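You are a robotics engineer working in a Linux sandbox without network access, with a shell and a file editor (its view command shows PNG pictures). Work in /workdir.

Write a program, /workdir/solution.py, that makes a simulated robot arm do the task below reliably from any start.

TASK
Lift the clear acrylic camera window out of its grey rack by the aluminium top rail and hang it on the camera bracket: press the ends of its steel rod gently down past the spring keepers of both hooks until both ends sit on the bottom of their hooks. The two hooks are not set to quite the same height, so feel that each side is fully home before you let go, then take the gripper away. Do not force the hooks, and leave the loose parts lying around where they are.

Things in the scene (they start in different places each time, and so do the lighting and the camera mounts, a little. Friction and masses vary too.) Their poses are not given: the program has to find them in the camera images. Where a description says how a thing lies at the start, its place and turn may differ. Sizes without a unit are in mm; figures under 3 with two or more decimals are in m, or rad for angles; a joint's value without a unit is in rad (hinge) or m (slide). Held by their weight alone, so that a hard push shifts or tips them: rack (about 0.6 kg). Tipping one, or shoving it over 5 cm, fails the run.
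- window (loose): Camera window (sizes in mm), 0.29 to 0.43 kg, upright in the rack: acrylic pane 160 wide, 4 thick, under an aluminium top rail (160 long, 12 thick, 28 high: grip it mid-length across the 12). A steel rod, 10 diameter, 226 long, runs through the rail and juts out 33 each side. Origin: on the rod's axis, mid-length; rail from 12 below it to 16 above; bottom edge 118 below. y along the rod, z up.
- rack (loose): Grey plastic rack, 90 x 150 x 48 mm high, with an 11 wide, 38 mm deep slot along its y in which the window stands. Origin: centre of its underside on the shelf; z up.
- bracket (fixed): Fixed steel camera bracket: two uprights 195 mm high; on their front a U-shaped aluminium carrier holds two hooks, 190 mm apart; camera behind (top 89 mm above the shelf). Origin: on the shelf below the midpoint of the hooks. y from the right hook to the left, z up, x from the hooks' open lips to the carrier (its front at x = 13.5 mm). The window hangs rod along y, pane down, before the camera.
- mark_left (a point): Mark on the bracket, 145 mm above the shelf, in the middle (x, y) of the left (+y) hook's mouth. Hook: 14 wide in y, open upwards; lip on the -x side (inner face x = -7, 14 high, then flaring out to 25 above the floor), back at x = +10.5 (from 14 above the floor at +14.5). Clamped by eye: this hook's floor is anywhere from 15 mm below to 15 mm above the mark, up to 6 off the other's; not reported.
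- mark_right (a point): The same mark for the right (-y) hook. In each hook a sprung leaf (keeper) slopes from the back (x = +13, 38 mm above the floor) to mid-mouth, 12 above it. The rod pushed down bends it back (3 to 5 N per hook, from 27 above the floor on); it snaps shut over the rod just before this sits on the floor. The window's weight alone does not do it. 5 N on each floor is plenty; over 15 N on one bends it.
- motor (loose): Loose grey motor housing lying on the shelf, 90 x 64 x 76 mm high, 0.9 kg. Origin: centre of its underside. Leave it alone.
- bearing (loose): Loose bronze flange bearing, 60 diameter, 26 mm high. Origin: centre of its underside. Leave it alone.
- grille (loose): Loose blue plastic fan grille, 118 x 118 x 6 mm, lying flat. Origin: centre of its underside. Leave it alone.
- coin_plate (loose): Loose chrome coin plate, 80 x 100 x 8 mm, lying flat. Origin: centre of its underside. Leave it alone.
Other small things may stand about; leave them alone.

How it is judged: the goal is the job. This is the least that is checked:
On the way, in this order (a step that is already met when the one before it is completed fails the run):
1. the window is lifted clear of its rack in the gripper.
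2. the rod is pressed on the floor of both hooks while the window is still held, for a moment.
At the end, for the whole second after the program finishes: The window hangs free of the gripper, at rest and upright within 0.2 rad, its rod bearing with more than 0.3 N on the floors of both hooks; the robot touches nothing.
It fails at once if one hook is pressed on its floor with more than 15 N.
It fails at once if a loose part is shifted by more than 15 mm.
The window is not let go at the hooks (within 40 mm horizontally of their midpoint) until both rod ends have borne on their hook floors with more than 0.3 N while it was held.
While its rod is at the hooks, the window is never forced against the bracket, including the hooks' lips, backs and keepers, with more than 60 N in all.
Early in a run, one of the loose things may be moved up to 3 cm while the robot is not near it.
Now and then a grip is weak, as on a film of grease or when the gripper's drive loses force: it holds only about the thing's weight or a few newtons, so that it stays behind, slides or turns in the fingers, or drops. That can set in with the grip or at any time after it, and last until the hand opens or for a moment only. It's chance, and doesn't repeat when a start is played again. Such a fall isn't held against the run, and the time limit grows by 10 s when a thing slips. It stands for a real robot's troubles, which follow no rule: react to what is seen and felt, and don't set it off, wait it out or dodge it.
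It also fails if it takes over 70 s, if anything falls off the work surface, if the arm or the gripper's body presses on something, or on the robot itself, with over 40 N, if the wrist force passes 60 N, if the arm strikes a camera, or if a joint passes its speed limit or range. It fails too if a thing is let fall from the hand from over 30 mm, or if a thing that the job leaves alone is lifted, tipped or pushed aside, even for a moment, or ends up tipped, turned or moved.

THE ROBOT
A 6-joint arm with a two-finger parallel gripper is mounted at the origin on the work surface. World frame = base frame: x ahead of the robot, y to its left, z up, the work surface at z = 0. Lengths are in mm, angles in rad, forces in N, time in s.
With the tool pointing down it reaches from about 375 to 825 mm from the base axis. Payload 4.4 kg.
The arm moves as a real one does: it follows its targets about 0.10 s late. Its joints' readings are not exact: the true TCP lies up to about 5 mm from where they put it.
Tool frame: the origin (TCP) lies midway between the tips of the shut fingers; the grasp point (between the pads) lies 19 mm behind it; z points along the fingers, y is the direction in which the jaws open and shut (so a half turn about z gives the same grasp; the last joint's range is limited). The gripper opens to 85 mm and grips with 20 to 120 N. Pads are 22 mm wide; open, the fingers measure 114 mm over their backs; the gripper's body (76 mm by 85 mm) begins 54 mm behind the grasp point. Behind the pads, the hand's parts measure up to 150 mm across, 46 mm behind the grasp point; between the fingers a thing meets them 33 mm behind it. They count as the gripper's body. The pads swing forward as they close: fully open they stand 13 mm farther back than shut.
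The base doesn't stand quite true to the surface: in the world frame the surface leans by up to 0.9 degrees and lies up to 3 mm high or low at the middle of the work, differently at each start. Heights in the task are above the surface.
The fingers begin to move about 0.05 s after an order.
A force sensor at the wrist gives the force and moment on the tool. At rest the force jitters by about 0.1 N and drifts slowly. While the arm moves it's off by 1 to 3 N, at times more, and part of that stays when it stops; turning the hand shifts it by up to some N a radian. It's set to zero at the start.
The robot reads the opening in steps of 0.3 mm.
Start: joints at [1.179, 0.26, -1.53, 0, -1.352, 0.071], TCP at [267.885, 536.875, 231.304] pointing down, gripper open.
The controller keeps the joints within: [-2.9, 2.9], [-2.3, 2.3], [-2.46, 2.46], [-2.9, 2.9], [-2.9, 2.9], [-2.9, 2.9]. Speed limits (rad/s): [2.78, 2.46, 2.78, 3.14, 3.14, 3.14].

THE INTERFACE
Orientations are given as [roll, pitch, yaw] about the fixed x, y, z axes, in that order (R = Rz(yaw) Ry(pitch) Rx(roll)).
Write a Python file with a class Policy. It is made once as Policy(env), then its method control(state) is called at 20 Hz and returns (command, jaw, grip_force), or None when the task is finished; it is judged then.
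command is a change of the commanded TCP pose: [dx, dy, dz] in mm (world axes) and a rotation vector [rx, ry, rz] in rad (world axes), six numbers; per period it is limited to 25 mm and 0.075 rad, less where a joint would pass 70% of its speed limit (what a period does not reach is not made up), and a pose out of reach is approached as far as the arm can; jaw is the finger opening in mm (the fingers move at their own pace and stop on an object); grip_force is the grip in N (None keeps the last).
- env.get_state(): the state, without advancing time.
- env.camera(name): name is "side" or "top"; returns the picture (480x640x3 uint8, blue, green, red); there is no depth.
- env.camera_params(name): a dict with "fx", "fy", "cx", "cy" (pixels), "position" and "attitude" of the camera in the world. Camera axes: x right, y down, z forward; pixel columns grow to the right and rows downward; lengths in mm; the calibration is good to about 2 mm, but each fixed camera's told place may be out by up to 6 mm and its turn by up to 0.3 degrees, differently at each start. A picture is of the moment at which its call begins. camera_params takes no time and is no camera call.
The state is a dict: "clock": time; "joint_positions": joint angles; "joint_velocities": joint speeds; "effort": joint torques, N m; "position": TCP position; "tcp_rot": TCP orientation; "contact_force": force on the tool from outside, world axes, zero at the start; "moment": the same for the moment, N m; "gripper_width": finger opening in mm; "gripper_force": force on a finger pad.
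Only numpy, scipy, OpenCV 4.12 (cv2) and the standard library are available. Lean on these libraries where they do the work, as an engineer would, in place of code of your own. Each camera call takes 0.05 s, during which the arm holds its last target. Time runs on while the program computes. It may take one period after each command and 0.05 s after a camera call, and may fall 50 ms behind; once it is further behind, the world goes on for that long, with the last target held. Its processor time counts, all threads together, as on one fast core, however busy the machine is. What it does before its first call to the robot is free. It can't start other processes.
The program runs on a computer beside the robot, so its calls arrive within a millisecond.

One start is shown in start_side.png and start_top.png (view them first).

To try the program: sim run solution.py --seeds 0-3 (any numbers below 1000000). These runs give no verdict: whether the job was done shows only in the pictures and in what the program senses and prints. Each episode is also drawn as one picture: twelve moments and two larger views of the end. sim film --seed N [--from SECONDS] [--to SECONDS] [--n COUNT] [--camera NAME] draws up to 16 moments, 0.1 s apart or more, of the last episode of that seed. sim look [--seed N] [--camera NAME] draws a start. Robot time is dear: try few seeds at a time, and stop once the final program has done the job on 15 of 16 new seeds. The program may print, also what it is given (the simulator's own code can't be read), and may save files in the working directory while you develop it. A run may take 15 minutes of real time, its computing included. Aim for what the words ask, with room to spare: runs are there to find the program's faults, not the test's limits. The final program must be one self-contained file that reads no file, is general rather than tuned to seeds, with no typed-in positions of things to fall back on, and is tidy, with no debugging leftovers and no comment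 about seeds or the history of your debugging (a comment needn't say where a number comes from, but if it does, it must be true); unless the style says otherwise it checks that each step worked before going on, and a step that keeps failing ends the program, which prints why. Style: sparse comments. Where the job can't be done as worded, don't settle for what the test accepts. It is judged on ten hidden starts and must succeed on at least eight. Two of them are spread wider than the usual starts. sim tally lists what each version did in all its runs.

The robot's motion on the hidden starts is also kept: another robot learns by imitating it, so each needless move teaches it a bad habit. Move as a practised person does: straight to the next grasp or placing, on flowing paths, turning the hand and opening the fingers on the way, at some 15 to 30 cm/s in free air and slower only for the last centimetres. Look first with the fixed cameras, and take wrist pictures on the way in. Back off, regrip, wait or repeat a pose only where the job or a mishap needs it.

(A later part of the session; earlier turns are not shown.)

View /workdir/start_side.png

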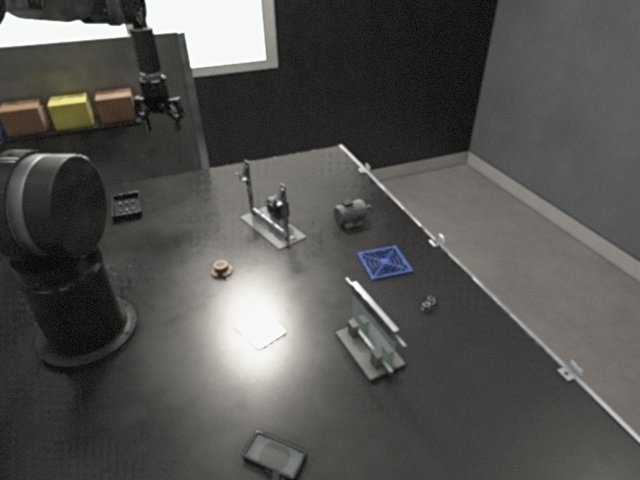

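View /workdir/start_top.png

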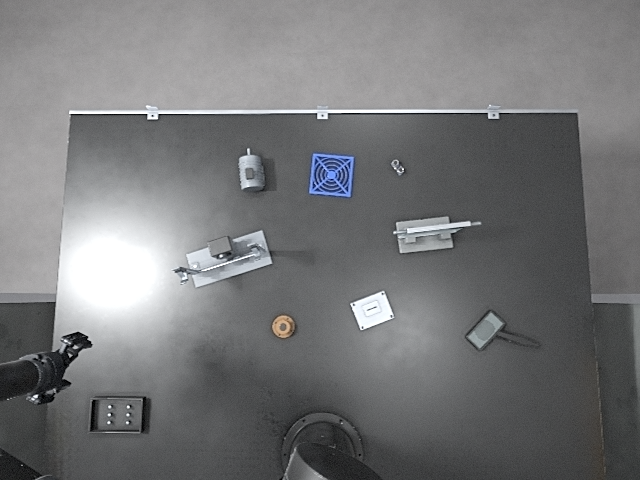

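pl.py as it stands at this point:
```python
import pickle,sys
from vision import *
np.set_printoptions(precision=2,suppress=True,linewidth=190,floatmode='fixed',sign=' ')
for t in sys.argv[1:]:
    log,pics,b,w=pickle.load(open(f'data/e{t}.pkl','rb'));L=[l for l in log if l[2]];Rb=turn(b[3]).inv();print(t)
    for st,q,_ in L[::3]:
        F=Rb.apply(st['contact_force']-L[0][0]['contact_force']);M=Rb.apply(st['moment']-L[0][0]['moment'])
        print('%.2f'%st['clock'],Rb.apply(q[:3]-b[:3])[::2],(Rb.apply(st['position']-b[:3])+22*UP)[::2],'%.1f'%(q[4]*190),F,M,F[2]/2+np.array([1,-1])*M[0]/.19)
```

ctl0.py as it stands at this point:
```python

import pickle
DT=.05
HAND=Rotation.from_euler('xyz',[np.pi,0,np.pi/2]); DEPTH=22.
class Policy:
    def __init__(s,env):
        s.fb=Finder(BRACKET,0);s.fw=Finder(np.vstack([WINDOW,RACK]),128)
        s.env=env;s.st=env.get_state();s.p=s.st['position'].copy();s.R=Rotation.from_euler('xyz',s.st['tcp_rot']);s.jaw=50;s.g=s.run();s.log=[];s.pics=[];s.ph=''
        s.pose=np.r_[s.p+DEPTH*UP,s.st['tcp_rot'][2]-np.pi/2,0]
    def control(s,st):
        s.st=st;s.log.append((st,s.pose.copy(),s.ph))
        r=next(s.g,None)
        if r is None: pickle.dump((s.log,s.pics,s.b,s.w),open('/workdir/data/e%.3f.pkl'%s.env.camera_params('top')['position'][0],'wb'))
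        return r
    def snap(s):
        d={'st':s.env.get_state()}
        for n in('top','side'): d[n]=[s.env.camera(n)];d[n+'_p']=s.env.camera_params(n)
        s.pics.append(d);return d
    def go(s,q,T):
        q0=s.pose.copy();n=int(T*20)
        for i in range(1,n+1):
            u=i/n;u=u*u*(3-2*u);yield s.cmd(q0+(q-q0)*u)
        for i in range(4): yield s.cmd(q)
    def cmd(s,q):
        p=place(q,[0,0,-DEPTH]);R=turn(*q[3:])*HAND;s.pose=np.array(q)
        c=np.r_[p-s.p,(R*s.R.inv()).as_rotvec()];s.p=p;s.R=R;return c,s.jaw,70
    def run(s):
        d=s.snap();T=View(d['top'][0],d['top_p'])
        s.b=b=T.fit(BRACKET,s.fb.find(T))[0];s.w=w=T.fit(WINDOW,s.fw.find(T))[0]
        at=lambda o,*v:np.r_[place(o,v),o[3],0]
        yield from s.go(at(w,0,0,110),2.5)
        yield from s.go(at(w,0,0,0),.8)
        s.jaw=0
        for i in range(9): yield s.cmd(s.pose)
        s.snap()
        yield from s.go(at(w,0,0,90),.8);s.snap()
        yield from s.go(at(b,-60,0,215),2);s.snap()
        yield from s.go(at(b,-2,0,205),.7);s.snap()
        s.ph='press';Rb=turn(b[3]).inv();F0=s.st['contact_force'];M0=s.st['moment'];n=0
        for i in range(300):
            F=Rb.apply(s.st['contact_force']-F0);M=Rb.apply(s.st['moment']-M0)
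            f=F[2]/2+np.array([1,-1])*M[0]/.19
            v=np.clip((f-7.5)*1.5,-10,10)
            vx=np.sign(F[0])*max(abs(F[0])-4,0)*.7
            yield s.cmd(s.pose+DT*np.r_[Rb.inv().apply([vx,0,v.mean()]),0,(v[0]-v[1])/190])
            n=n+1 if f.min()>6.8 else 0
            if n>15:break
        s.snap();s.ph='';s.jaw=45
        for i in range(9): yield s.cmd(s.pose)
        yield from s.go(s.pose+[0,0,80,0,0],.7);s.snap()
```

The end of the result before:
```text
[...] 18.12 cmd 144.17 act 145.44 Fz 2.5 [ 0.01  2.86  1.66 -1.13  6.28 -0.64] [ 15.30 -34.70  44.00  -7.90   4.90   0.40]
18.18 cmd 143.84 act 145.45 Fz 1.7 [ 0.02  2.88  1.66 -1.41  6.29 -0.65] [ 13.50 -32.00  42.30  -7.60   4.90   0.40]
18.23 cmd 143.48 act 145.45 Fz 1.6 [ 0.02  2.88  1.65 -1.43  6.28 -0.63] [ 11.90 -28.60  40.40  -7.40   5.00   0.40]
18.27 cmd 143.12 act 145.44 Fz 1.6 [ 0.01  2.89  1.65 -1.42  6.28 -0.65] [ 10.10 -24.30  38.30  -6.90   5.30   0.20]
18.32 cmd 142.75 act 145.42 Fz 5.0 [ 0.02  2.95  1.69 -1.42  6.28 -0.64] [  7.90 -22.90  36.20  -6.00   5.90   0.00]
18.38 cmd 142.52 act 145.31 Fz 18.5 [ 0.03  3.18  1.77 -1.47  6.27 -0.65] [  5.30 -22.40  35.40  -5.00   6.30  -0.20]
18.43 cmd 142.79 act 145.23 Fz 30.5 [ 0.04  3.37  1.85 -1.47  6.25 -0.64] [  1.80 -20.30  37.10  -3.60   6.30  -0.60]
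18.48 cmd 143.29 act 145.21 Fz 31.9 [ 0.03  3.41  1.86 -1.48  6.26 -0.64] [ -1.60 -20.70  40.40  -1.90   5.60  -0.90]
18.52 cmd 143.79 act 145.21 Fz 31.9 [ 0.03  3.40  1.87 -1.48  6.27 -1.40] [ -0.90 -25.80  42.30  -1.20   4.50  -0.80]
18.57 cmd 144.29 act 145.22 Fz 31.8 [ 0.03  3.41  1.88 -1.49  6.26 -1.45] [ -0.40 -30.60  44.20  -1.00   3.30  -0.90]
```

```bash
cd /workdir; python3 - <<'E'
t=open('ctl0.py').read()
a=t.index("        yield from s.go(at(b,-2,0,205)");z=t.index("        s.snap();s.ph=''")
t=t[:a]+'''        one=b[1]<0; fl=145.5 if one else 158
        yield from s.go(at(b,6.5 if one else -2,0,205),.7);s.snap()
        s.grip=20
        while s.pose[2]>fl+34: yield s.cmd(s.pose-[0,0,.8,0,0])
        s.ph='press';Rb=turn(b[3]).inv();F0=s.st['contact_force'];M0=s.st['moment'];n=0
        for i in range(400):
            F=Rb.apply(s.st['contact_force']-F0);M=Rb.apply(s.st['moment']-M0)
            f=F[2]/2+np.array([1,-1])*(M[0]-.18*F[1])/.19
            h=s.pose[2]-fl
            v=6 if h>31 else 2 if h>28 else 1 if h>26 else 12 if h>6 else 2.5
            if h<6 and (f.min()>1.5 or f.max()>9):break
            yield s.cmd(s.pose-[0,0,v*DT,0,0])
        yield s.cmd(s.pose+[0,0,.2,0,0])
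        for i in range(12): yield s.cmd(s.pose)
'''+t[z:]
t=t.replace('s.jaw,70','s.jaw,s.grip').replace("s.jaw=50;","s.jaw=50;s.grip=60;")
open('ctl1.py','w').write(t)
E
cat vision.py ctl1.py > exp.py; sim run exp.py --seeds 0,1
sed -i 's/L\[::3\]/L/; s/\*M\[0\]\/.19)/*(M[0]-.18*F[1])\/.19,"%.0f"%st["gripper_force"])/; s/,F,M,F/,F,F/' pl.py; python3 pl.py 409.221 423.595
```

```text
seed 0: ran (22.17 s, 0.23 s of it while the program computed)
  peaks (forces smoothed over 0.04 s; joint_speed as a share of its limit): {'wrist_N': 10.35, 'joint_speed': 0.41}
seed 1: ran (21.2 s, 0.2 s of it while the program computed)
  peaks (forces smoothed over 0.04 s; joint_speed as a share of its limit): {'wrist_N': 8.45, 'joint_speed': 0.25}
seed 0 drawn, picture: /workdir/pics/film_58_0.png
seed 1 drawn, picture: /workdir/pics/film_58_1.png
2 run
409.221
9.88 [ -2.00 191.10] [ -2.25 192.04] 0.0 [ 0.00  0.00  0.00] [ 0.00  0.00] 60
9.93 [ -2.00 190.80] [ -2.28 191.35] 0.0 [ 0.13 -0.10  0.04] [ 0.16 -0.13] 60
9.97 [ -2.00 190.50] [ -2.27 191.01] 0.0 [-0.34 -0.26  0.10] [ 0.29 -0.18] 60
10.03 [ -2.00 190.20] [ -2.18 190.87] 0.0 [-0.17 -0.07 -0.18] [ 0.06 -0.24] 60
10.07 [ -2.00 189.90] [ -2.05 190.80] 0.0 [-0.07  0.01  0.14] [ 0.12  0.03] 60
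10.12 [ -2.00 189.60] [ -1.90 190.73] 0.0 [ 0.20  0.17  0.11] [ 0.05  0.05] 60
10.18 [ -2.00 189.30] [ -1.80 190.63] 0.0 [ 0.22  0.01  0.18] [ 0.22 -0.04] 60
10.22 [ -2.00 189.00] [ -1.74 190.50] 0.0 [-0.05 -0.00  0.14] [ 0.08  0.06] 60
10.28 [ -2.00 188.90] [ -1.72 190.32] 0.0 [ 0.03 -0.39  0.08] [ 0.53 -0.46] 60
10.32 [ -2.00 188.80] [ -1.74 190.15] 0.0 [ 0.22 -0.19  0.16] [ 0.32 -0.16] 60
10.38 [ -2.00 188.70] [ -1.79 190.02] 0.0 [ 0.13 -0.23  0.14] [ 0.43 -0.29] 60
10.43 [ -2.00 188.60] [ -1.81 189.87] 0.0 [ 0.24 -0.12  0.18] [ 0.23 -0.05] 60
10.47 [ -2.00 188.50] [ -1.83 189.59] 0.0 [ 0.34  0.01  0.11] [ 0.05  0.06] 60
10.53 [ -2.00 188.40] [ -1.87 189.26] 0.0 [ 0.02 -0.05  0.09] [ 0.20 -0.11] 60
10.57 [ -2.00 188.30] [ -1.91 188.94] 0.0 [ 0.01 -0.12  0.16] [ 0.24 -0.09] 60
10.62 [ -2.00 188.20] [ -1.95 188.66] 0.0 [ 0.23 -0.16  0.14] [ 0.35 -0.21] 60
10.68 [ -2.00 188.10] [ -1.98 188.47] 0.0 [ 0.23 -0.19  0.24] [ 0.48 -0.23] 60
10.72 [ -2.00 188.00] [ -1.99 188.35] 0.0 [ 0.18 -0.20  0.16] [ 0.36 -0.20] 60
10.78 [ -2.00 187.90] [ -1.98 188.30] 0.0 [ 0.06 -0.10  0.22] [ 0.28 -0.06] 60
10.82 [ -2.00 187.80] [ -1.97 188.25] 0.0 [ 0.08 -0.21  0.21] [ 0.37 -0.16] 60
10.88 [ -2.00 187.70] [ -1.95 188.21] 0.0 [ 0.09 -0.04  0.28] [ 0.35 -0.07] 60
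10.93 [ -2.00 187.60] [ -1.94 188.16] 0.0 [ 0.11 -0.07  0.08] [ 0.21 -0.12] 60
10.97 [ -2.00 187.50] [ -1.91 188.11] 0.0 [ 0.17 -0.13  0.15] [ 0.28 -0.13] 60
11.03 [ -2.00 187.40] [ -1.91 188.06] 0.0 [ 0.15 -0.05  0.12] [ 0.25 -0.13] 60
11.07 [ -2.00 187.30] [ -1.89 188.02] 0.0 [ 0.06  0.02 -0.06] [-0.01 -0.05] 60
11.12 [ -2.00 187.20] [ -1.89 187.96] 0.0 [ 0.02 -0.14 -0.02] [ 0.28 -0.31] 60
11.18 [ -2.00 187.10] [ -1.88 187.90] 0.0 [-0.11 -0.08 -0.12] [ 0.07 -0.20] 60
11.22 [ -2.00 187.00] [ -1.86 187.86] 0.0 [ 0.06 -0.06 -0.03] [ 0.16 -0.19] 60
11.28 [ -2.00 186.90] [ -1.84 187.81] 0.0 [-0.22 -0.08 -0.10] [ 0.13 -0.23] 60
11.32 [ -2.00 186.80] [ -1.83 187.77] 0.0 [-0.23 -0.12 -0.16] [ 0.19 -0.35] 60
11.38 [ -2.00 186.70] [ -1.83 187.71] 0.0 [-0.17 -0.20 -0.17] [ 0.23 -0.40] 60
11.43 [ -2.00 186.60] [ -1.81 187.67] 0.0 [-0.07 -0.18 -0.27] [ 0.08 -0.35] 60
11.47 [ -2.00 186.50] [ -1.79 187.62] 0.0 [-0.05 -0.07 -0.39] [-0.04 -0.35] 60
11.53 [ -2.00 186.40] [ -1.78 187.57] 0.0 [-0.11 -0.07 -0.21] [ 0.10 -0.31] 60
11.57 [ -2.00 186.30] [ -1.78 187.46] 0.0 [ 0.00 -0.01 -0.05] [ 0.12 -0.17] 60
11.62 [ -2.00 186.20] [ -1.81 187.18] 0.0 [-0.18 -0.06  0.21] [ 0.27 -0.06] 60
11.68 [ -2.00 186.10] [ -1.89 186.85] 0.0 [-0.07 -0.32  0.07] [ 0.46 -0.39] 60
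11.72 [ -2.00 186.00] [ -1.87 186.57] 0.0 [ 0.35 -0.45  0.20] [ 0.50 -0.30] 60
11.78 [ -2.00 185.95] [ -1.89 186.32] 0.0 [ 0.19 -0.24  0.00] [ 0.24 -0.24] 60
11.82 [ -2.00 185.90] [ -1.94 186.14] 0.0 [ 0.16 -0.10 -0.06] [ 0.26 -0.32] 60
11.88 [ -2.00 185.85] [ -1.94 186.06] 0.0 [ 0.19 -0.16 -0.28] [ 0.13 -0.40] 60
11.93 [ -2.00 185.80] [ -1.93 186.04] 0.0 [ 0.29 -0.14 -0.14] [ 0.20 -0.34] 60
11.97 [ -2.00 185.75] [ -1.91 186.04] 0.0 [ 0.39 -0.21 -0.28] [ 0.19 -0.47] 60
12.03 [ -2.00 185.70] [ -1.89 186.03] 0.0 [ 0.29 -0.22 -0.29] [ 0.15 -0.44] 60
12.07 [ -2.00 185.65] [ -1.87 186.00] 0.0 [ 0.36 -0.03 -0.22] [ 0.06 -0.28] 60
12.12 [ -2.00 185.60] [ -1.86 185.99] 0.0 [ 0.41 -0.18 -0.17] [ 0.21 -0.38] 60
12.18 [ -2.00 185.55] [ -1.86 185.97] 0.0 [ 0.34 -0.18 -0.28] [ 0.11 -0.40] 60
12.22 [ -2.00 185.50] [ -1.85 185.94] 0.0 [ 0.27  0.00 -0.22] [-0.04 -0.17] 60
12.28 [ -2.00 185.45] [ -1.85 185.91] 0.0 [ 0.25 -0.04 -0.29] [ 0.02 -0.31] 60
12.32 [ -2.00 185.40] [ -1.85 185.88] 0.0 [ 0.22  0.09 -0.19] [-0.04 -0.15] 60
12.38 [ -2.00 185.35] [ -1.86 185.84] 0.0 [ 0.19  0.09 -0.25] [-0.17 -0.08] 60
12.43 [ -2.00 185.30] [ -1.84 185.83] 0.0 [ 0.22  0.10 -0.28] [-0.08 -0.20] 60
12.47 [ -2.00 185.25] [ -1.84 185.80] 0.0 [ 0.16  0.07 -0.06] [-0.02 -0.04] 60
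12.53 [ -2.00 185.20] [ -1.82 185.78] 0.0 [ 0.26  0.07 -0.20] [ 0.00 -0.20] 60
12.57 [ -2.00 185.15] [ -1.81 185.75] 0.0 [ 0.32  0.06 -0.09] [ 0.01 -0.10] 60
12.62 [ -2.00 185.10] [ -1.81 185.74] 0.0 [ 0.31  0.03 -0.12] [-0.00 -0.12] 60
12.68 [ -2.00 185.05] [ -1.80 185.71] 0.0 [ 0.28  0.02 -0.15] [-0.05 -0.10] 60
12.72 [ -2.00 185.00] [ -1.79 185.70] 0.0 [ 0.29  0.10 -0.09] [-0.01 -0.08] 60
12.78 [ -2.00 184.95] [ -1.78 185.66] 0.0 [ 0.30  0.12 -0.18] [-0.08 -0.10] 60
12.82 [ -2.00 184.90] [ -1.79 185.63] 0.0 [ 0.41  0.12 -0.12] [ 0.01 -0.13] 60
12.88 [ -2.00 184.85] [ -1.78 185.61] 0.0 [ 0.32  0.13 -0.06] [-0.06  0.00] 60
12.93 [ -2.00 184.80] [ -1.78 185.57] 0.0 [ 0.36 -0.00 -0.12] [ 0.03 -0.15] 60
12.97 [ -2.00 184.75] [ -1.76 185.57] 0.0 [ 0.43 -0.04 -0.08] [ 0.07 -0.15] 60
13.03 [ -2.00 184.70] [ -1.76 185.54] 0.0 [ 0.39 -0.16 -0.08] [ 0.21 -0.29] 60
13.07 [ -2.00 184.65] [ -1.74 185.52] 0.0 [ 0.51 -0.02 -0.12] [ 0.13 -0.24] 60
13.12 [ -2.00 184.60] [ -1.74 185.50] 0.0 [ 0.39 -0.03  0.01] [ 0.13 -0.12] 60
13.18 [ -2.00 184.55] [ -1.73 185.48] 0.0 [ 0.38  0.02 -0.02] [ 0.12 -0.13] 60
13.22 [ -2.00 184.50] [ -1.72 185.44] 0.0 [ 0.31 -0.13 -0.01] [ 0.14 -0.15] 60
13.28 [ -2.00 184.45] [ -1.73 185.42] 0.0 [ 0.31 -0.09 -0.21] [ 0.02 -0.23] 60
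13.32 [ -2.00 184.40] [ -1.72 185.40] 0.0 [ 0.25 -0.20 -0.10] [ 0.25 -0.35] 60
13.38 [ -2.00 184.35] [ -1.71 185.37] 0.0 [ 0.29 -0.06 -0.08] [ 0.18 -0.26] 60
13.43 [ -2.00 184.30] [ -1.70 185.35] 0.0 [ 0.19 -0.00  0.01] [ 0.04 -0.02] 60
13.47 [ -2.00 184.25] [ -1.70 185.31] 0.0 [ 0.03 -0.04 -0.03] [ 0.15 -0.18] 60
13.53 [ -2.00 184.20] [ -1.69 185.31] 0.0 [ 0.10  0.00  0.02] [ 0.10 -0.07] 60
13.57 [ -2.00 184.15] [ -1.68 185.28] 0.0 [ 0.13 -0.08 -0.10] [ 0.06 -0.17] 60
13.62 [ -2.00 184.10] [ -1.67 185.26] 0.0 [ 0.07 -0.09 -0.10] [ 0.14 -0.23] 60
13.68 [ -2.00 184.05] [ -1.66 185.24] 0.0 [ 0.13 -0.04 -0.03] [ 0.14 -0.17] 60
13.72 [ -2.00 184.00] [ -1.65 185.22] 0.0 [-0.00 -0.10 -0.04] [ 0.18 -0.22] 60
13.78 [ -2.00 183.40] [ -1.67 185.07] 0.0 [ 0.09 -0.13  0.13] [ 0.32 -0.19] 60
13.82 [ -2.00 182.80] [ -1.63 184.73] 0.0 [-0.13 -0.09  0.04] [ 0.13 -0.08] 60
13.88 [ -2.00 182.20] [ -1.59 184.15] 0.0 [-0.13  0.32  0.19] [-0.05  0.24] 60
13.93 [ -2.00 181.60] [ -1.64 183.40] 0.0 [-0.25 -0.28  0.17] [ 0.51 -0.34] 60
13.97 [ -2.00 181.00] [ -1.78 182.55] 0.0 [-0.64  0.16  0.86] [ 0.36  0.50] 60
14.03 [ -2.00 180.40] [ -1.90 181.73] 0.0 [-0.22 -0.03 -0.17] [ 0.04 -0.21] 60
14.07 [ -2.00 179.80] [ -1.98 181.00] 0.0 [ 0.15  0.22  0.19] [-0.01  0.20] 60
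14.12 [ -2.00 179.20] [ -2.01 180.38] 0.0 [ 0.04  0.19 -0.02] [-0.05  0.03] 60
14.18 [ -2.00 178.60] [ -1.98 179.84] 0.0 [-0.02  0.18  0.12] [-0.08  0.21] 60
14.22 [ -2.00 178.00] [ -1.92 179.39] 0.0 [-0.46  0.20  0.44] [ 0.47 -0.03] 60
14.28 [ -2.00 177.40] [ -1.94 178.94] 0.0 [-1.51 -0.18  1.19] [ 1.44 -0.25] 60
14.32 [ -2.00 176.80] [ -1.96 178.48] 0.0 [-2.12 -0.02  1.69] [ 1.81 -0.13] 60
14.38 [ -2.00 176.20] [ -1.93 177.99] 0.0 [-2.24 -0.41  2.02] [ 2.32 -0.30] 60
14.43 [ -2.00 175.60] [ -1.89 177.46] 0.0 [-2.51 -0.28  1.87] [ 2.15 -0.28] 60
14.47 [ -2.00 175.00] [ -1.87 176.86] 0.0 [-2.47 -0.24  2.07] [ 2.23 -0.16] 60
14.53 [ -2.00 174.40] [ -1.89 176.22] 0.0 [-2.87 -0.57  2.60] [ 2.38  0.22] 60
14.57 [ -2.00 173.80] [ -2.07 175.51] 0.0 [-4.20 -0.38  3.13] [ 2.30  0.83] 60
14.62 [ -2.00 173.20] [ -2.18 174.85] 0.0 [-5.23 -0.39  3.69] [ 2.32  1.37] 60
14.68 [ -2.00 172.60] [ -2.21 174.20] 0.0 [-5.08  0.05  3.54] [ 1.88  1.66] 60
14.72 [ -2.00 172.00] [ -2.21 173.57] 0.0 [-5.52 -0.25  3.81] [ 2.29  1.52] 60
14.78 [ -2.00 171.40] [ -2.23 172.95] 0.0 [-5.36 -0.07  4.12] [ 2.25  1.87] 60
14.82 [ -2.00 170.80] [ -2.24 172.36] 0.0 [-5.81 -0.02  3.98] [ 2.06  1.92] 60
14.88 [ -2.00 170.20] [ -2.26 171.75] 0.0 [-5.65 -0.47  3.69] [ 2.34  1.35] 60
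14.93 [ -2.00 169.60] [ -2.28 171.14] 0.0 [-5.72 -0.45  3.58] [ 2.14  1.43] 60
14.97 [ -2.00 169.00] [ -2.29 170.55] 0.0 [-6.02  0.10  3.76] [ 1.80  1.97] 60
15.03 [ -2.00 168.40] [ -2.29 169.95] 0.0 [-6.13 -0.16  3.65] [ 2.09  1.56] 60
15.07 [ -2.00 167.80] [ -2.31 169.35] 0.0 [-6.22 -0.10  4.08] [ 2.15  1.94] 60
15.12 [ -2.00 167.20] [ -2.32 168.74] 0.0 [-6.47  0.05  3.92] [ 1.99  1.93] 60
15.18 [ -2.00 166.60] [ -2.34 168.12] 0.0 [-6.33 -0.06  3.88] [ 1.92  1.96] 60
15.22 [ -2.00 166.00] [ -2.34 167.52] 0.0 [-6.13 -0.07  3.86] [ 1.91  1.94] 60
15.28 [ -2.00 165.40] [ -2.34 166.91] 0.0 [-6.08 -0.23  3.52] [ 1.90  1.62] 60
15.32 [ -2.00 164.80] [ -2.35 166.30] 0.0 [-6.35 -0.10  3.38] [ 1.91  1.48] 60
15.38 [ -2.00 164.20] [ -2.36 165.69] 0.0 [-6.09 -0.50  3.42] [ 2.09  1.33] 60
15.43 [ -2.00 163.60] [ -2.38 165.08] 0.0 [-6.01 -0.17  3.18] [ 1.52  1.66] 60
15.47 [ -2.00 163.47] [ -2.41 164.45] 0.0 [-6.49 -0.18  2.71] [ 1.15  1.56] 60
15.53 [ -2.00 163.35] [ -2.52 163.89] 0.0 [-6.59 -0.22  2.06] [ 0.72  1.34] 60
15.57 [ -2.00 163.22] [ -2.65 163.46] 0.0 [-6.47 -0.52  1.89] [ 0.88  1.01] 60
15.62 [ -2.00 163.10] [ -2.72 163.20] 0.0 [-5.94 -0.15  1.50] [ 0.06  1.44] 60
15.68 [ -2.00 162.97] [ -2.71 163.07] 0.0 [-5.96 -0.23  1.31] [-0.07  1.38] 60
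15.72 [ -2.00 162.85] [ -2.69 162.98] 0.0 [-6.00 -0.18  1.35] [-0.11  1.46] 60
15.78 [ -2.00 162.72] [ -2.66 162.92] 0.0 [-6.12 -0.12  1.27] [-0.34  1.61] 60
15.82 [ -2.00 162.60] [ -2.62 162.87] 0.0 [-6.26 -0.10  1.21] [-0.25  1.46] 60
15.88 [ -2.00 162.47] [ -2.62 162.77] 0.0 [-6.34 -0.04  1.21] [-0.36  1.57] 60
15.93 [ -2.00 162.35] [ -2.61 162.68] 0.0 [-6.34  0.16  0.87] [-0.70  1.58] 60
15.97 [ -2.00 162.22] [ -2.63 162.54] 0.0 [-6.38  0.33  0.80] [-0.90  1.69] 60
16.02 [ -2.00 162.10] [ -2.65 162.38] 0.0 [-6.50 -0.08  0.68] [-0.66  1.35] 60
16.07 [ -2.00 161.97] [ -2.67 162.24] 0.0 [-6.51  0.08  0.44] [-1.11  1.55] 60
16.12 [ -2.00 161.85] [ -2.70 162.08] 0.0 [-6.50  0.13  0.28] [-1.20  1.48] 60
16.18 [ -2.00 161.72] [ -2.71 161.92] 0.0 [-6.60  0.11 -0.04] [-1.28  1.24] 60
16.23 [ -2.00 161.60] [ -2.74 161.78] 0.0 [-6.56  0.08 -0.20] [-1.45  1.25] 60
16.27 [ -2.00 161.47] [ -2.78 161.59] 0.0 [-6.84 -0.04 -0.55] [-1.77  1.21] 60
16.32 [ -2.00 161.35] [ -2.80 161.44] 0.0 [-7.12 -0.02 -1.36] [-2.37  1.01] 60
16.38 [ -2.00 161.22] [ -2.87 161.25] 0.0 [-7.24 -0.09 -2.57] [-3.45  0.88] 60
16.43 [ -2.00 161.10] [ -2.79 161.05] 0.0 [-4.80 -0.67 -3.06] [-3.17  0.12] 60
16.48 [ -2.00 160.97] [ -2.53 160.90] 0.0 [-3.03 -0.72 -2.95] [-3.65  0.69] 59
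16.52 [ -2.00 160.85] [ -2.48 160.83] 0.0 [-3.33 -0.42 -2.24] [-3.08  0.84] 59
16.57 [ -2.00 160.72] [ -2.45 160.79] 0.0 [-3.58 -0.72 -2.23] [-2.97  0.75] 59
16.62 [ -2.00 160.60] [ -2.39 160.78] 0.0 [-3.95 -0.58 -2.59] [-3.19  0.60] 59
16.68 [ -2.00 160.47] [ -2.33 160.79] 0.0 [-4.40 -0.72 -2.85] [-3.34  0.50] 59
16.73 [ -2.00 160.35] [ -2.27 160.78] 0.0 [-4.62 -0.64 -3.50] [-3.80  0.29] 59
16.77 [ -2.00 160.22] [ -2.18 160.77] 0.0 [-4.95 -0.61 -3.77] [-3.73 -0.04] 59
16.82 [ -2.00 160.10] [ -2.10 160.76] 0.0 [-4.51 -0.52 -4.42] [-3.95 -0.47] 59
16.88 [ -2.00 159.97] [ -2.02 160.76] 0.0 [-4.76 -0.68 -4.59] [-3.92 -0.67] 59
16.93 [ -2.00 159.85] [ -1.95 160.76] 0.0 [-4.52 -0.63 -5.10] [-4.12 -0.97] 59
16.98 [ -2.00 159.72] [ -1.86 160.76] 0.0 [-4.73 -0.46 -5.13] [-4.13 -1.00] 59
17.02 [ -2.00 159.60] [ -1.78 160.76] 0.0 [-4.70 -0.43 -4.99] [-4.13 -0.86] 59
17.07 [ -2.00 159.47] [ -1.69 160.77] 0.0 [-4.53 -0.31 -4.89] [-4.17 -0.71] 59
17.12 [ -2.00 159.35] [ -1.61 160.76] 0.0 [-4.69 -0.40 -4.52] [-4.09 -0.43] 59
17.18 [ -2.00 159.22] [ -1.49 160.64] 0.0 [-3.82 -0.26 -1.48] [-2.39  0.91] 59
17.23 [ -2.00 159.10] [ -1.42 160.41] 0.0 [-3.61 -0.28 -0.97] [-1.37  0.40] 60
17.27 [ -2.00 158.97] [ -1.40 160.19] 0.0 [-3.50 -0.24 -0.32] [-0.49  0.17] 60
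17.32 [ -2.00 158.85] [ -1.38 160.01] 0.0 [-3.65 -0.14 -0.08] [ 0.04 -0.11] 60
17.38 [ -2.00 158.72] [ -1.36 159.85] 0.0 [-3.25 -0.30  0.02] [ 0.37 -0.35] 60
17.43 [ -2.00 158.60] [ -1.57 159.52] 0.0 [-3.63 -0.19 -0.57] [ 0.17 -0.74] 60
17.48 [ -2.00 158.47] [ -1.91 159.10] 0.0 [-3.54 -0.21 -1.38] [-0.05 -1.34] 60
17.52 [ -2.00 158.35] [ -2.18 158.77] 0.0 [-3.76 -0.12 -1.91] [-0.11 -1.80] 60
17.57 [ -2.00 158.22] [ -2.31 158.54] 0.0 [-3.98 -0.20 -2.49] [-0.14 -2.35] 60
17.62 [ -2.00 158.10] [ -2.33 158.42] 0.0 [-4.06 -0.20 -3.02] [-0.08 -2.94] 60
17.68 [ -2.00 157.97] [ -2.28 158.34] 0.0 [-4.22 -0.23 -3.13] [ 0.02 -3.15] 60
17.73 [ -2.00 157.85] [ -2.22 158.28] 0.0 [-4.36 -0.05 -3.56] [-0.16 -3.40] 60
17.77 [ -2.00 157.72] [ -2.19 158.19] 0.0 [-4.24  0.06 -4.53] [-0.14 -4.39] 59
17.82 [ -2.00 157.60] [ -2.01 158.11] 0.0 [-0.45  0.69 -4.90] [-0.85 -4.05] 59
17.88 [ -2.00 157.47] [ -1.81 158.00] 0.0 [-1.76  1.26 -5.41] [-0.30 -5.11] 59
17.93 [ -2.00 157.35] [ -1.83 157.92] 0.0 [-1.33  0.34 -5.06] [-0.19 -4.87] 59
17.98 [ -2.00 157.22] [ -1.83 157.86] 0.0 [-1.25  0.33 -4.49] [-0.05 -4.44] 59
18.02 [ -2.00 157.10] [ -1.84 157.82] 0.0 [-1.01  0.26 -4.19] [ 0.08 -4.27] 59
18.07 [ -2.00 156.97] [ -1.85 157.78] 0.0 [-0.90  0.41 -3.86] [ 0.01 -3.87] 59
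18.12 [ -2.00 156.85] [ -1.88 157.74] 0.0 [-0.89  0.40 -3.72] [-0.01 -3.71] 59
18.18 [ -2.00 156.72] [ -1.88 157.70] 0.0 [-0.77  0.38 -3.62] [ 0.04 -3.66] 59
18.23 [ -2.00 156.60] [ -1.63 157.65] 0.0 [-1.70 -0.61 -3.07] [ 0.73 -3.80] 59
18.27 [ -2.00 156.47] [ -1.37 157.62] 0.0 [-1.29 -0.19 -2.03] [ 1.02 -3.06] 59
18.32 [ -2.00 156.35] [ -1.34 157.57] 0.0 [-0.89 -0.42 -0.31] [ 1.90 -2.21] 60
18.38 [ -2.00 156.22] [ -1.29 157.54] 0.0 [-0.77 -0.60  0.90] [ 2.64 -1.74] 60
18.43 [ -2.00 156.10] [ -1.24 157.51] 0.0 [-0.78 -0.86  1.92] [ 3.19 -1.27] 60
18.48 [ -2.00 155.97] [ -1.19 157.48] 0.0 [-0.57 -1.10  2.76] [ 3.84 -1.08] 60
18.52 [ -2.00 155.85] [ -1.14 157.46] 0.0 [-0.62 -1.26  4.06] [ 4.63 -0.57] 60
18.57 [ -2.00 155.72] [ -1.13 157.35] 0.0 [ 0.13 -1.07  5.94] [ 5.80  0.14] 60
18.62 [ -2.00 155.60] [ -1.26 157.05] 0.0 [ 0.77 -0.63  7.79] [ 7.58  0.21] 61
18.68 [ -2.00 155.47] [ -1.37 156.80] 0.0 [ 1.78 -0.70 10.29] [ 10.15   0.14] 61
18.73 [ -2.00 155.67] [ -1.39 156.68] 0.0 [ 1.74 -0.87 11.37] [ 11.23   0.14] 61
18.77 [ -2.00 155.67] [ -1.40 156.67] 0.0 [ 1.62 -0.97 11.47] [ 11.43   0.05] 61
18.82 [ -2.00 155.67] [ -1.40 156.66] 0.0 [ 1.70 -0.99 11.50] [11.51 -0.01] 61
18.88 [ -2.00 155.67] [ -1.40 156.65] 0.0 [ 1.64 -0.96 11.50] [ 11.47   0.03] 61
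18.93 [ -2.00 155.67] [ -1.40 156.66] 0.0 [ 1.65 -0.96 11.52] [ 11.52   0.00] 61
18.98 [ -2.00 155.67] [ -1.39 156.67] 0.0 [ 1.60 -1.00 11.48] [11.57 -0.09] 61
19.02 [ -2.00 155.67] [ -1.41 156.65] 0.0 [ 1.71 -1.01 11.43] [11.43 -0.00] 61
19.07 [ -2.00 155.67] [ -1.40 156.66] 0.0 [ 1.71 -1.07 11.51] [11.57 -0.06] 61
19.12 [ -2.00 155.67] [ -1.41 156.65] 0.0 [ 1.72 -1.02 11.54] [11.62 -0.08] 61
19.18 [ -2.00 155.67] [ -1.40 156.66] 0.0 [ 1.69 -0.89 11.50] [ 11.45   0.05] 61
19.23 [ -2.00 155.67] [ -1.40 156.66] 0.0 [ 1.74 -0.99 11.58] [ 11.52   0.06] 61
19.27 [ -2.00 155.67] [ -1.40 156.66] 0.0 [ 1.66 -0.93 11.53] [ 11.40   0.13] 61
19.32 [ -2.00 155.67] [ -1.40 156.66] 0.0 [ 1.71 -0.89 11.45] [ 11.34   0.11] 61
423.595
10.60 [   6.50  179.10] [   6.65  180.56] 0.0 [ 0.00  0.00  0.00] [ 0.00  0.00] 64
10.65 [   6.50  178.80] [   6.58  179.86] 0.0 [-0.47 -0.14  0.02] [ 0.16 -0.13] 64
10.70 [   6.50  178.50] [   6.48  179.32] 0.0 [-0.68 -0.21  0.26] [ 0.30 -0.04] 64
10.75 [   6.50  178.20] [   6.46  178.97] 0.0 [-0.49 -0.16  0.07] [ 0.20 -0.13] 64
10.80 [   6.50  177.90] [   6.55  178.77] 0.0 [-0.62 -0.11  0.26] [ 0.13  0.13] 64
10.85 [   6.50  177.60] [   6.64  178.61] 0.0 [-0.53  0.06  0.41] [ 0.17  0.24] 64
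10.90 [   6.50  177.30] [   6.73  178.46] 0.0 [-0.27 -0.06  0.49] [ 0.32  0.17] 64
10.95 [   6.50  177.00] [   6.77  178.26] 0.0 [-0.35  0.04  0.43] [ 0.09  0.34] 64
11.00 [   6.50  176.70] [   6.78  178.01] 0.0 [-0.40 -0.27  0.32] [ 0.37 -0.05] 64
11.05 [   6.50  176.40] [   6.77  177.72] 0.0 [-0.54  0.04  0.44] [ 0.13  0.30] 64
11.10 [   6.50  176.30] [   6.73  177.37] 0.0 [-0.55 -0.01  0.25] [-0.02  0.27] 64
11.15 [   6.50  176.20] [   6.66  177.04] 0.0 [-0.38 -0.18 -0.11] [ 0.01 -0.12] 64
11.20 [   6.50  176.10] [   6.60  176.77] 0.0 [-0.57 -0.14  0.37] [ 0.21  0.16] 64
11.25 [   6.50  176.00] [   6.56  176.59] 0.0 [-0.55 -0.27  0.23] [ 0.31 -0.08] 64
11.30 [   6.50  175.90] [   6.59  176.49] 0.0 [-0.66 -0.30  0.11] [ 0.31 -0.20] 64
11.35 [   6.50  175.80] [   6.63  176.43] 0.0 [-0.46 -0.22  0.12] [ 0.17 -0.05] 64
11.40 [   6.50  175.70] [   6.67  176.40] 0.0 [-0.44 -0.32  0.22] [ 0.26 -0.05] 64
11.45 [   6.50  175.60] [   6.70  176.36] 0.0 [-0.46 -0.39  0.23] [ 0.42 -0.18] 64
11.50 [   6.50  175.50] [   6.70  176.30] 0.0 [-0.47 -0.38  0.24] [ 0.36 -0.12] 64
11.55 [   6.50  175.40] [   6.72  176.23] 0.0 [-0.43 -0.33  0.39] [ 0.45 -0.07] 64
11.60 [   6.50  175.30] [   6.71  176.14] 0.0 [-0.58 -0.22  0.24] [ 0.31 -0.06] 64
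11.65 [   6.50  175.20] [   6.68  176.01] 0.0 [-0.46 -0.24  0.18] [ 0.33 -0.15] 64
11.70 [   6.50  175.10] [   6.64  175.94] 0.0 [-0.77 -0.48 -0.01] [ 0.33 -0.34] 64
11.75 [   6.50  175.00] [   6.63  175.85] 0.0 [-0.51 -0.15  0.08] [ 0.08 -0.01] 64
11.80 [   6.50  174.90] [   6.62  175.73] 0.0 [-0.64 -0.20  0.03] [ 0.08 -0.05] 64
11.85 [   6.50  174.80] [   6.61  175.60] 0.0 [-0.75 -0.44  0.28] [ 0.52 -0.23] 64
11.90 [   6.50  174.70] [   6.60  175.50] 0.0 [-0.64 -0.27  0.26] [ 0.38 -0.12] 64
11.95 [   6.50  174.60] [   6.61  175.39] 0.0 [-0.56 -0.46  0.20] [ 0.47 -0.27] 64
12.00 [   6.50  174.50] [   6.60  175.28] 0.0 [-0.41 -0.57  0.02] [ 0.49 -0.47] 64
12.05 [   6.50  174.40] [   6.60  175.19] 0.0 [-0.50 -0.47  0.18] [ 0.45 -0.27] 64
12.10 [   6.50  174.30] [   6.61  175.10] 0.0 [-0.44 -0.34  0.07] [ 0.30 -0.23] 64
12.15 [   6.50  174.20] [   6.61  175.00] 0.0 [-0.54 -0.38  0.13] [ 0.29 -0.16] 64
12.20 [   6.50  174.10] [   6.61  174.92] 0.0 [-0.53 -0.24  0.19] [ 0.25 -0.06] 64
12.25 [   6.50  174.00] [   6.62  174.83] 0.0 [-0.55 -0.22  0.28] [ 0.25  0.03] 64
12.30 [   6.50  173.90] [   6.62  174.72] 0.0 [-0.54 -0.24  0.48] [ 0.51 -0.03] 64
12.35 [   6.50  173.80] [   6.62  174.62] 0.0 [-0.49 -0.44  0.31] [ 0.48 -0.17] 64
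12.40 [   6.50  173.70] [   6.62  174.52] 0.0 [-0.59 -0.47  0.45] [ 0.66 -0.21] 64
12.45 [   6.50  173.60] [   6.62  174.41] 0.0 [-0.65 -0.35  0.57] [ 0.66 -0.09] 64
12.50 [   6.50  173.50] [   6.61  174.31] 0.0 [-0.75 -0.20  0.64] [ 0.53  0.10] 64
12.55 [   6.50  173.45] [   6.61  174.21] 0.0 [-0.60 -0.22  0.70] [ 0.48  0.21] 64
12.60 [   6.50  173.40] [   6.61  174.12] 0.0 [-0.73 -0.11  0.71] [ 0.43  0.28] 64
12.65 [   6.50  173.35] [   6.59  174.04] 0.0 [-0.73 -0.00  0.76] [ 0.44  0.32] 64
12.70 [   6.50  173.30] [   6.59  173.98] 0.0 [-0.81 -0.04  0.85] [ 0.41  0.44] 64
12.75 [   6.50  173.25] [   6.60  173.94] 0.0 [-0.91 -0.13  0.73] [ 0.43  0.30] 64
12.80 [   6.50  173.20] [   6.61  173.91] 0.0 [-0.79 -0.05  0.67] [ 0.47  0.21] 64
12.85 [   6.50  173.15] [   6.61  173.86] 0.0 [-0.70  0.04  0.71] [ 0.25  0.45] 64
12.90 [   6.50  173.10] [   6.62  173.84] 0.0 [-0.60  0.04  0.64] [ 0.26  0.38] 64
12.95 [   6.50  173.05] [   6.63  173.81] 0.0 [-0.77  0.03  0.79] [ 0.38  0.41] 64
13.00 [   6.50  173.00] [   6.61  173.75] 0.0 [-0.70 -0.26  0.67] [ 0.67 -0.00] 64
13.05 [   6.50  172.95] [   6.62  173.69] 0.0 [-0.81 -0.11  0.71] [ 0.44  0.27] 64
13.10 [   6.50  172.90] [   6.61  173.63] 0.0 [-0.74 -0.07  0.62] [ 0.34  0.29] 64
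13.15 [   6.50  172.85] [   6.61  173.58] 0.0 [-0.80 -0.12  0.63] [ 0.37  0.27] 64
13.20 [   6.50  172.80] [   6.61  173.53] 0.0 [-0.88 -0.22  0.68] [ 0.50  0.18] 64
13.25 [   6.50  172.75] [   6.61  173.47] 0.0 [-0.73 -0.01  0.71] [ 0.36  0.35] 64
13.30 [   6.50  172.70] [   6.60  173.41] 0.0 [-0.85  0.04  0.80] [ 0.27  0.53] 64
13.35 [   6.50  172.65] [   6.59  173.37] 0.0 [-0.82 -0.06  0.79] [ 0.38  0.41] 64
13.40 [   6.50  172.60] [   6.59  173.32] 0.0 [-1.00 -0.20  0.91] [ 0.51  0.40] 64
13.45 [   6.50  172.55] [   6.58  173.26] 0.0 [-1.09 -0.23  0.98] [ 0.57  0.41] 64
13.50 [   6.50  172.50] [   6.58  173.23] 0.0 [-1.23 -0.03  1.11] [ 0.31  0.80] 65
13.55 [   6.50  172.45] [   6.57  173.18] 0.0 [-1.18  0.00  1.12] [ 0.25  0.87] 65
13.60 [   6.50  172.40] [   6.56  173.12] 0.0 [-1.29 -0.12  1.13] [ 0.35  0.78] 65
13.65 [   6.50  172.35] [   6.57  173.09] 0.0 [-1.27 -0.06  1.09] [ 0.26  0.82] 65
13.70 [   6.50  172.30] [   6.57  173.02] 0.0 [-1.49 -0.07  1.06] [ 0.22  0.83] 65
13.75 [   6.50  172.25] [   6.58  172.99] 0.0 [-1.49 -0.03  1.22] [ 0.23  0.99] 65
13.80 [   6.50  172.20] [   6.57  172.92] 0.0 [-1.52 -0.05  1.17] [ 0.17  0.99] 65
13.85 [   6.50  172.15] [   6.57  172.88] 0.0 [-1.65  0.10  1.07] [-0.12  1.18] 65
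13.90 [   6.50  172.10] [   6.57  172.83] 0.0 [-1.80  0.11  1.22] [-0.09  1.31] 65
13.95 [   6.50  172.05] [   6.56  172.77] 0.0 [-2.00  0.07  1.22] [-0.03  1.25] 65
14.00 [   6.50  172.00] [   6.56  172.73] 0.0 [-1.96  0.04  1.37] [-0.05  1.42] 65
14.05 [   6.50  171.95] [   6.57  172.67] 0.0 [-2.04  0.04  1.47] [ 0.05  1.42] 65
14.10 [   6.50  171.90] [   6.57  172.63] 0.0 [-2.30  0.15  1.54] [-0.05  1.58] 65
14.15 [   6.50  171.85] [   6.57  172.57] 0.0 [-2.17  0.06  1.59] [ 0.01  1.58] 65
14.20 [   6.50  171.80] [   6.57  172.54] 0.0 [-2.25  0.13  1.73] [ 0.00  1.73] 65
14.25 [   6.50  171.75] [   6.56  172.47] 0.0 [-2.42  0.06  1.87] [ 0.10  1.77] 65
14.30 [   6.50  171.70] [   6.56  172.42] 0.0 [-2.55  0.08  1.83] [ 0.01  1.82] 65
14.35 [   6.50  171.65] [   6.57  172.38] 0.0 [-2.68 -0.01  1.96] [ 0.07  1.89] 65
14.40 [   6.50  171.60] [   6.56  172.33] 0.0 [-2.87  0.08  1.98] [-0.03  2.02] 65
14.45 [   6.50  171.55] [   6.58  172.25] 0.0 [-3.52 -0.20  1.72] [-0.28  2.00] 65
14.50 [   6.50  171.50] [   6.59  172.15] 0.0 [-3.57 -0.09  1.73] [-0.36  2.08] 65
14.55 [   6.50  170.90] [   6.59  172.09] 0.0 [-3.47 -0.13  2.20] [-0.12  2.32] 65
14.60 [   6.50  170.30] [   6.69  171.97] 0.0 [-3.26  0.29  2.25] [-0.14  2.39] 65
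14.65 [   6.50  169.70] [   6.81  171.67] 0.0 [-3.53 -0.09  2.60] [ 0.15  2.44] 65
14.70 [   6.50  169.10] [   6.82  171.12] 0.0 [-3.36 -0.07  2.53] [ 0.05  2.48] 65
14.75 [   6.50  168.50] [   6.75  170.43] 0.0 [-3.49 -0.24  2.33] [ 0.07  2.26] 65
14.80 [   6.50  167.90] [   6.64  169.66] 0.0 [-3.59 -0.23  2.43] [ 0.14  2.29] 65
14.85 [   6.50  167.30] [   6.54  168.87] 0.0 [-3.84  0.14  2.77] [-0.01  2.78] 65
14.90 [   6.50  166.70] [   6.48  168.12] 0.0 [-3.97 -0.09  2.35] [-0.03  2.39] 65
14.95 [   6.50  166.10] [   6.38  167.44] 0.0 [-5.53 -0.28  3.12] [ 0.95  2.17] 65
15.00 [   6.50  165.50] [   6.27  166.82] 0.0 [-6.30 -0.62  4.41] [ 2.39  2.01] 65
15.05 [   6.50  164.90] [   6.23  166.26] 0.0 [-6.79 -0.14  4.21] [ 1.88  2.34] 65
15.10 [   6.50  164.30] [   6.24  165.70] 0.0 [-6.98 -0.80  4.46] [ 2.63  1.82] 65
15.15 [   6.50  163.70] [   6.24  165.15] 0.0 [-7.15 -0.69  4.31] [ 2.56  1.75] 65
15.20 [   6.50  163.10] [   6.23  164.58] 0.0 [-7.10 -0.46  3.87] [ 2.12  1.75] 65
15.25 [   6.50  162.50] [   6.21  163.99] 0.0 [-7.17 -0.12  3.79] [ 1.75  2.03] 65
15.30 [   6.50  161.90] [   6.20  163.40] 0.0 [-7.49  0.12  3.77] [ 1.50  2.28] 65
15.35 [   6.50  161.30] [   6.18  162.79] 0.0 [-7.06 -0.40  4.11] [ 2.28  1.83] 65
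15.40 [   6.50  160.70] [   6.16  162.17] 0.0 [-7.15 -0.17  4.19] [ 2.11  2.08] 65
15.45 [   6.50  160.10] [   6.15  161.55] 0.0 [-7.43 -0.32  4.15] [ 2.18  1.98] 65
15.50 [   6.50  159.50] [   6.14  160.94] 0.0 [-7.17 -0.31  3.90] [ 2.08  1.83] 65
15.55 [   6.50  158.90] [   6.11  160.31] 0.0 [-7.67 -0.11  3.80] [ 1.89  1.91] 65
15.60 [   6.50  158.30] [   6.11  159.71] 0.0 [-7.77 -0.40  3.67] [ 2.07  1.59] 65
15.65 [   6.50  157.70] [   6.10  159.10] 0.0 [-7.79 -0.24  3.52] [ 1.81  1.71] 65
15.70 [   6.50  157.10] [   6.10  158.50] 0.0 [-7.83 -0.47  3.45] [ 2.04  1.40] 65
15.75 [   6.50  156.50] [   6.10  157.89] 0.0 [-7.79  0.26  3.34] [ 1.30  2.04] 65
15.80 [   6.50  155.90] [   6.09  157.29] 0.0 [-7.65 -0.10  3.11] [ 1.61  1.50] 65
15.85 [   6.50  155.30] [   6.06  156.67] 0.0 [-7.94 -0.15  3.18] [ 1.73  1.45] 65
15.90 [   6.50  154.70] [   6.04  156.05] 0.0 [-7.98 -0.13  2.21] [ 1.45  0.76] 65
15.95 [   6.50  154.10] [   5.99  155.40] 0.0 [-7.91 -0.32  2.17] [ 2.06  0.11] 65
16.00 [   6.50  153.50] [   5.92  154.74] 0.0 [-7.94 -0.60  1.53] [ 2.42 -0.89] 65
16.05 [   6.50  152.90] [   5.85  154.06] 0.0 [-8.38 -0.26  0.47] [ 2.10 -1.62] 65
16.10 [   6.50  152.30] [   5.78  153.36] 0.0 [-7.96 -0.57 -1.13] [ 2.25 -3.39] 64
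16.15 [   6.50  151.70] [   5.96  152.72] 0.0 [-4.97 -0.10  1.25] [ 1.55 -0.30] 65
16.20 [   6.50  151.10] [   6.28  152.17] 0.0 [-4.33 -0.14  1.39] [ 1.19  0.20] 65
16.25 [   6.50  150.97] [   6.40  151.74] 0.0 [-4.32 -0.00  0.96] [ 0.70  0.26] 65
16.30 [   6.50  150.85] [   6.44  151.37] 0.0 [-4.29  0.21  0.78] [ 0.40  0.38] 65
16.35 [   6.50  150.72] [   6.43  151.12] 0.0 [-4.44 -0.23  0.53] [ 0.56 -0.03] 65
16.40 [   6.50  150.60] [   6.45  151.01] 0.0 [-4.39 -0.22  0.50] [ 0.59 -0.09] 65
16.45 [   6.50  150.47] [   6.51  150.97] 0.0 [-4.36 -0.10  0.49] [ 0.51 -0.02] 65
16.50 [   6.50  150.35] [   6.56  150.95] 0.0 [-4.47 -0.04  0.52] [ 0.55 -0.03] 65
16.55 [   6.50  150.22] [   6.62  150.92] 0.0 [-4.60  0.03  0.47] [ 0.38  0.09] 65
16.60 [   6.50  150.10] [   6.65  150.89] 0.0 [-4.51 -0.05  0.51] [ 0.38  0.13] 65
16.65 [   6.50  149.97] [   6.68  150.84] 0.0 [-4.52 -0.08  0.58] [ 0.31  0.27] 65
16.70 [   6.50  149.85] [   6.71  150.79] 0.0 [-4.70 -0.13  0.58] [ 0.42  0.17] 65
16.75 [   6.50  149.72] [   6.73  150.75] 0.0 [-4.74 -0.07  0.64] [ 0.44  0.20] 65
16.80 [   6.50  149.60] [   6.75  150.69] 0.0 [-4.68 -0.21  0.37] [ 0.27  0.10] 65
16.85 [   6.50  149.47] [   6.76  150.63] 0.0 [-4.69 -0.10  0.32] [ 0.21  0.11] 65
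16.90 [   6.50  149.35] [   6.80  150.59] 0.0 [-4.60 -0.15  0.35] [ 0.33  0.02] 65
16.95 [   6.50  149.22] [   6.78  150.41] 0.0 [-4.76 -0.22  0.42] [ 0.32  0.09] 65
17.00 [   6.50  149.10] [   6.72  150.09] 0.0 [-4.69 -0.08  0.65] [-0.27  0.92] 65
17.05 [   6.50  148.97] [   6.67  149.76] 0.0 [-4.64  0.19  1.49] [-0.95  2.44] 65
17.10 [   6.50  148.85] [   6.64  149.47] 0.0 [-4.69  0.56  1.44] [-1.99  3.43] 65
17.15 [   6.50  148.72] [   6.60  149.24] 0.0 [-4.66  0.85  0.72] [-3.40  4.11] 65
17.20 [   6.50  148.60] [   6.59  149.05] 0.0 [-3.21  0.70  0.78] [-4.08  4.86] 65
17.25 [   6.50  148.47] [   6.98  149.02] 0.0 [-1.36  0.54  0.84] [-3.95  4.79] 65
17.30 [   6.50  148.35] [   7.04  149.03] 0.0 [-1.03  0.41  1.17] [-3.86  5.03] 65
17.35 [   6.50  148.22] [   7.02  149.02] 0.0 [-0.90  0.39  1.13] [-3.70  4.82] 65
17.40 [   6.50  148.10] [   7.03  149.02] 0.0 [-0.90  0.34  1.27] [-3.61  4.88] 65
17.45 [   6.50  147.97] [   7.03  149.02] 0.0 [-0.93  0.43  1.29] [-3.74  5.03] 65
17.50 [   6.50  147.85] [   7.03  149.03] 0.0 [-0.87  0.38  1.18] [-3.81  4.99] 65
17.55 [   6.50  147.72] [   7.03  149.02] 0.0 [-0.91  0.34  1.21] [-3.69  4.90] 65
17.60 [   6.50  147.60] [   7.02  149.01] 0.0 [-0.86  0.32  1.26] [-3.67  4.92] 65
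17.65 [   6.50  147.47] [   7.08  149.00] 0.0 [-2.37  0.43  2.12] [-3.12  5.24] 65
17.70 [   6.50  147.35] [   7.27  148.86] 0.0 [-1.48  1.06  8.55] [-0.68  9.24] 65
17.75 [   6.50  147.55] [   7.18  148.67] 0.0 [-0.91  1.06 10.53] [-0.30 10.83] 66
17.80 [   6.50  147.55] [   7.11  148.59] 0.0 [-0.67  0.93 11.03] [-0.41 11.45] 66
17.85 [   6.50  147.55] [   7.11  148.59] 0.0 [-0.47  0.98 11.19] [-0.37 11.56] 66
17.90 [   6.50  147.55] [   7.10  148.58] 0.0 [-0.52  0.98 11.06] [-0.39 11.45] 66
17.95 [   6.50  147.55] [   7.11  148.61] 0.0 [-0.55  0.99 11.18] [-0.42 11.60] 66
18.00 [   6.50  147.55] [   7.11  148.60] 0.0 [-0.52  1.00 11.22] [-0.35 11.57] 66
18.05 [   6.50  147.55] [   7.10  148.59] 0.0 [-0.54  0.96 11.20] [-0.34 11.53] 66
18.10 [   6.50  147.55] [   7.11  148.60] 0.0 [-0.46  0.96 11.17] [-0.43 11.60] 66
18.15 [   6.50  147.55] [   7.11  148.59] 0.0 [-0.53  0.95 11.10] [-0.45 11.55] 66
18.20 [   6.50  147.55] [   7.10  148.59] 0.0 [-0.52  0.96 11.19] [-0.33 11.51] 66
18.25 [   6.50  147.55] [   7.10  148.59] 0.0 [-0.47  0.89 11.21] [-0.18 11.39] 66
18.30 [   6.50  147.55] [   7.11  148.60] 0.0 [-0.53  0.96 11.15] [-0.38 11.53] 66
18.35 [   6.50  147.55] [   7.10  148.59] 0.0 [-0.47  0.91 11.17] [-0.40 11.57] 66
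```

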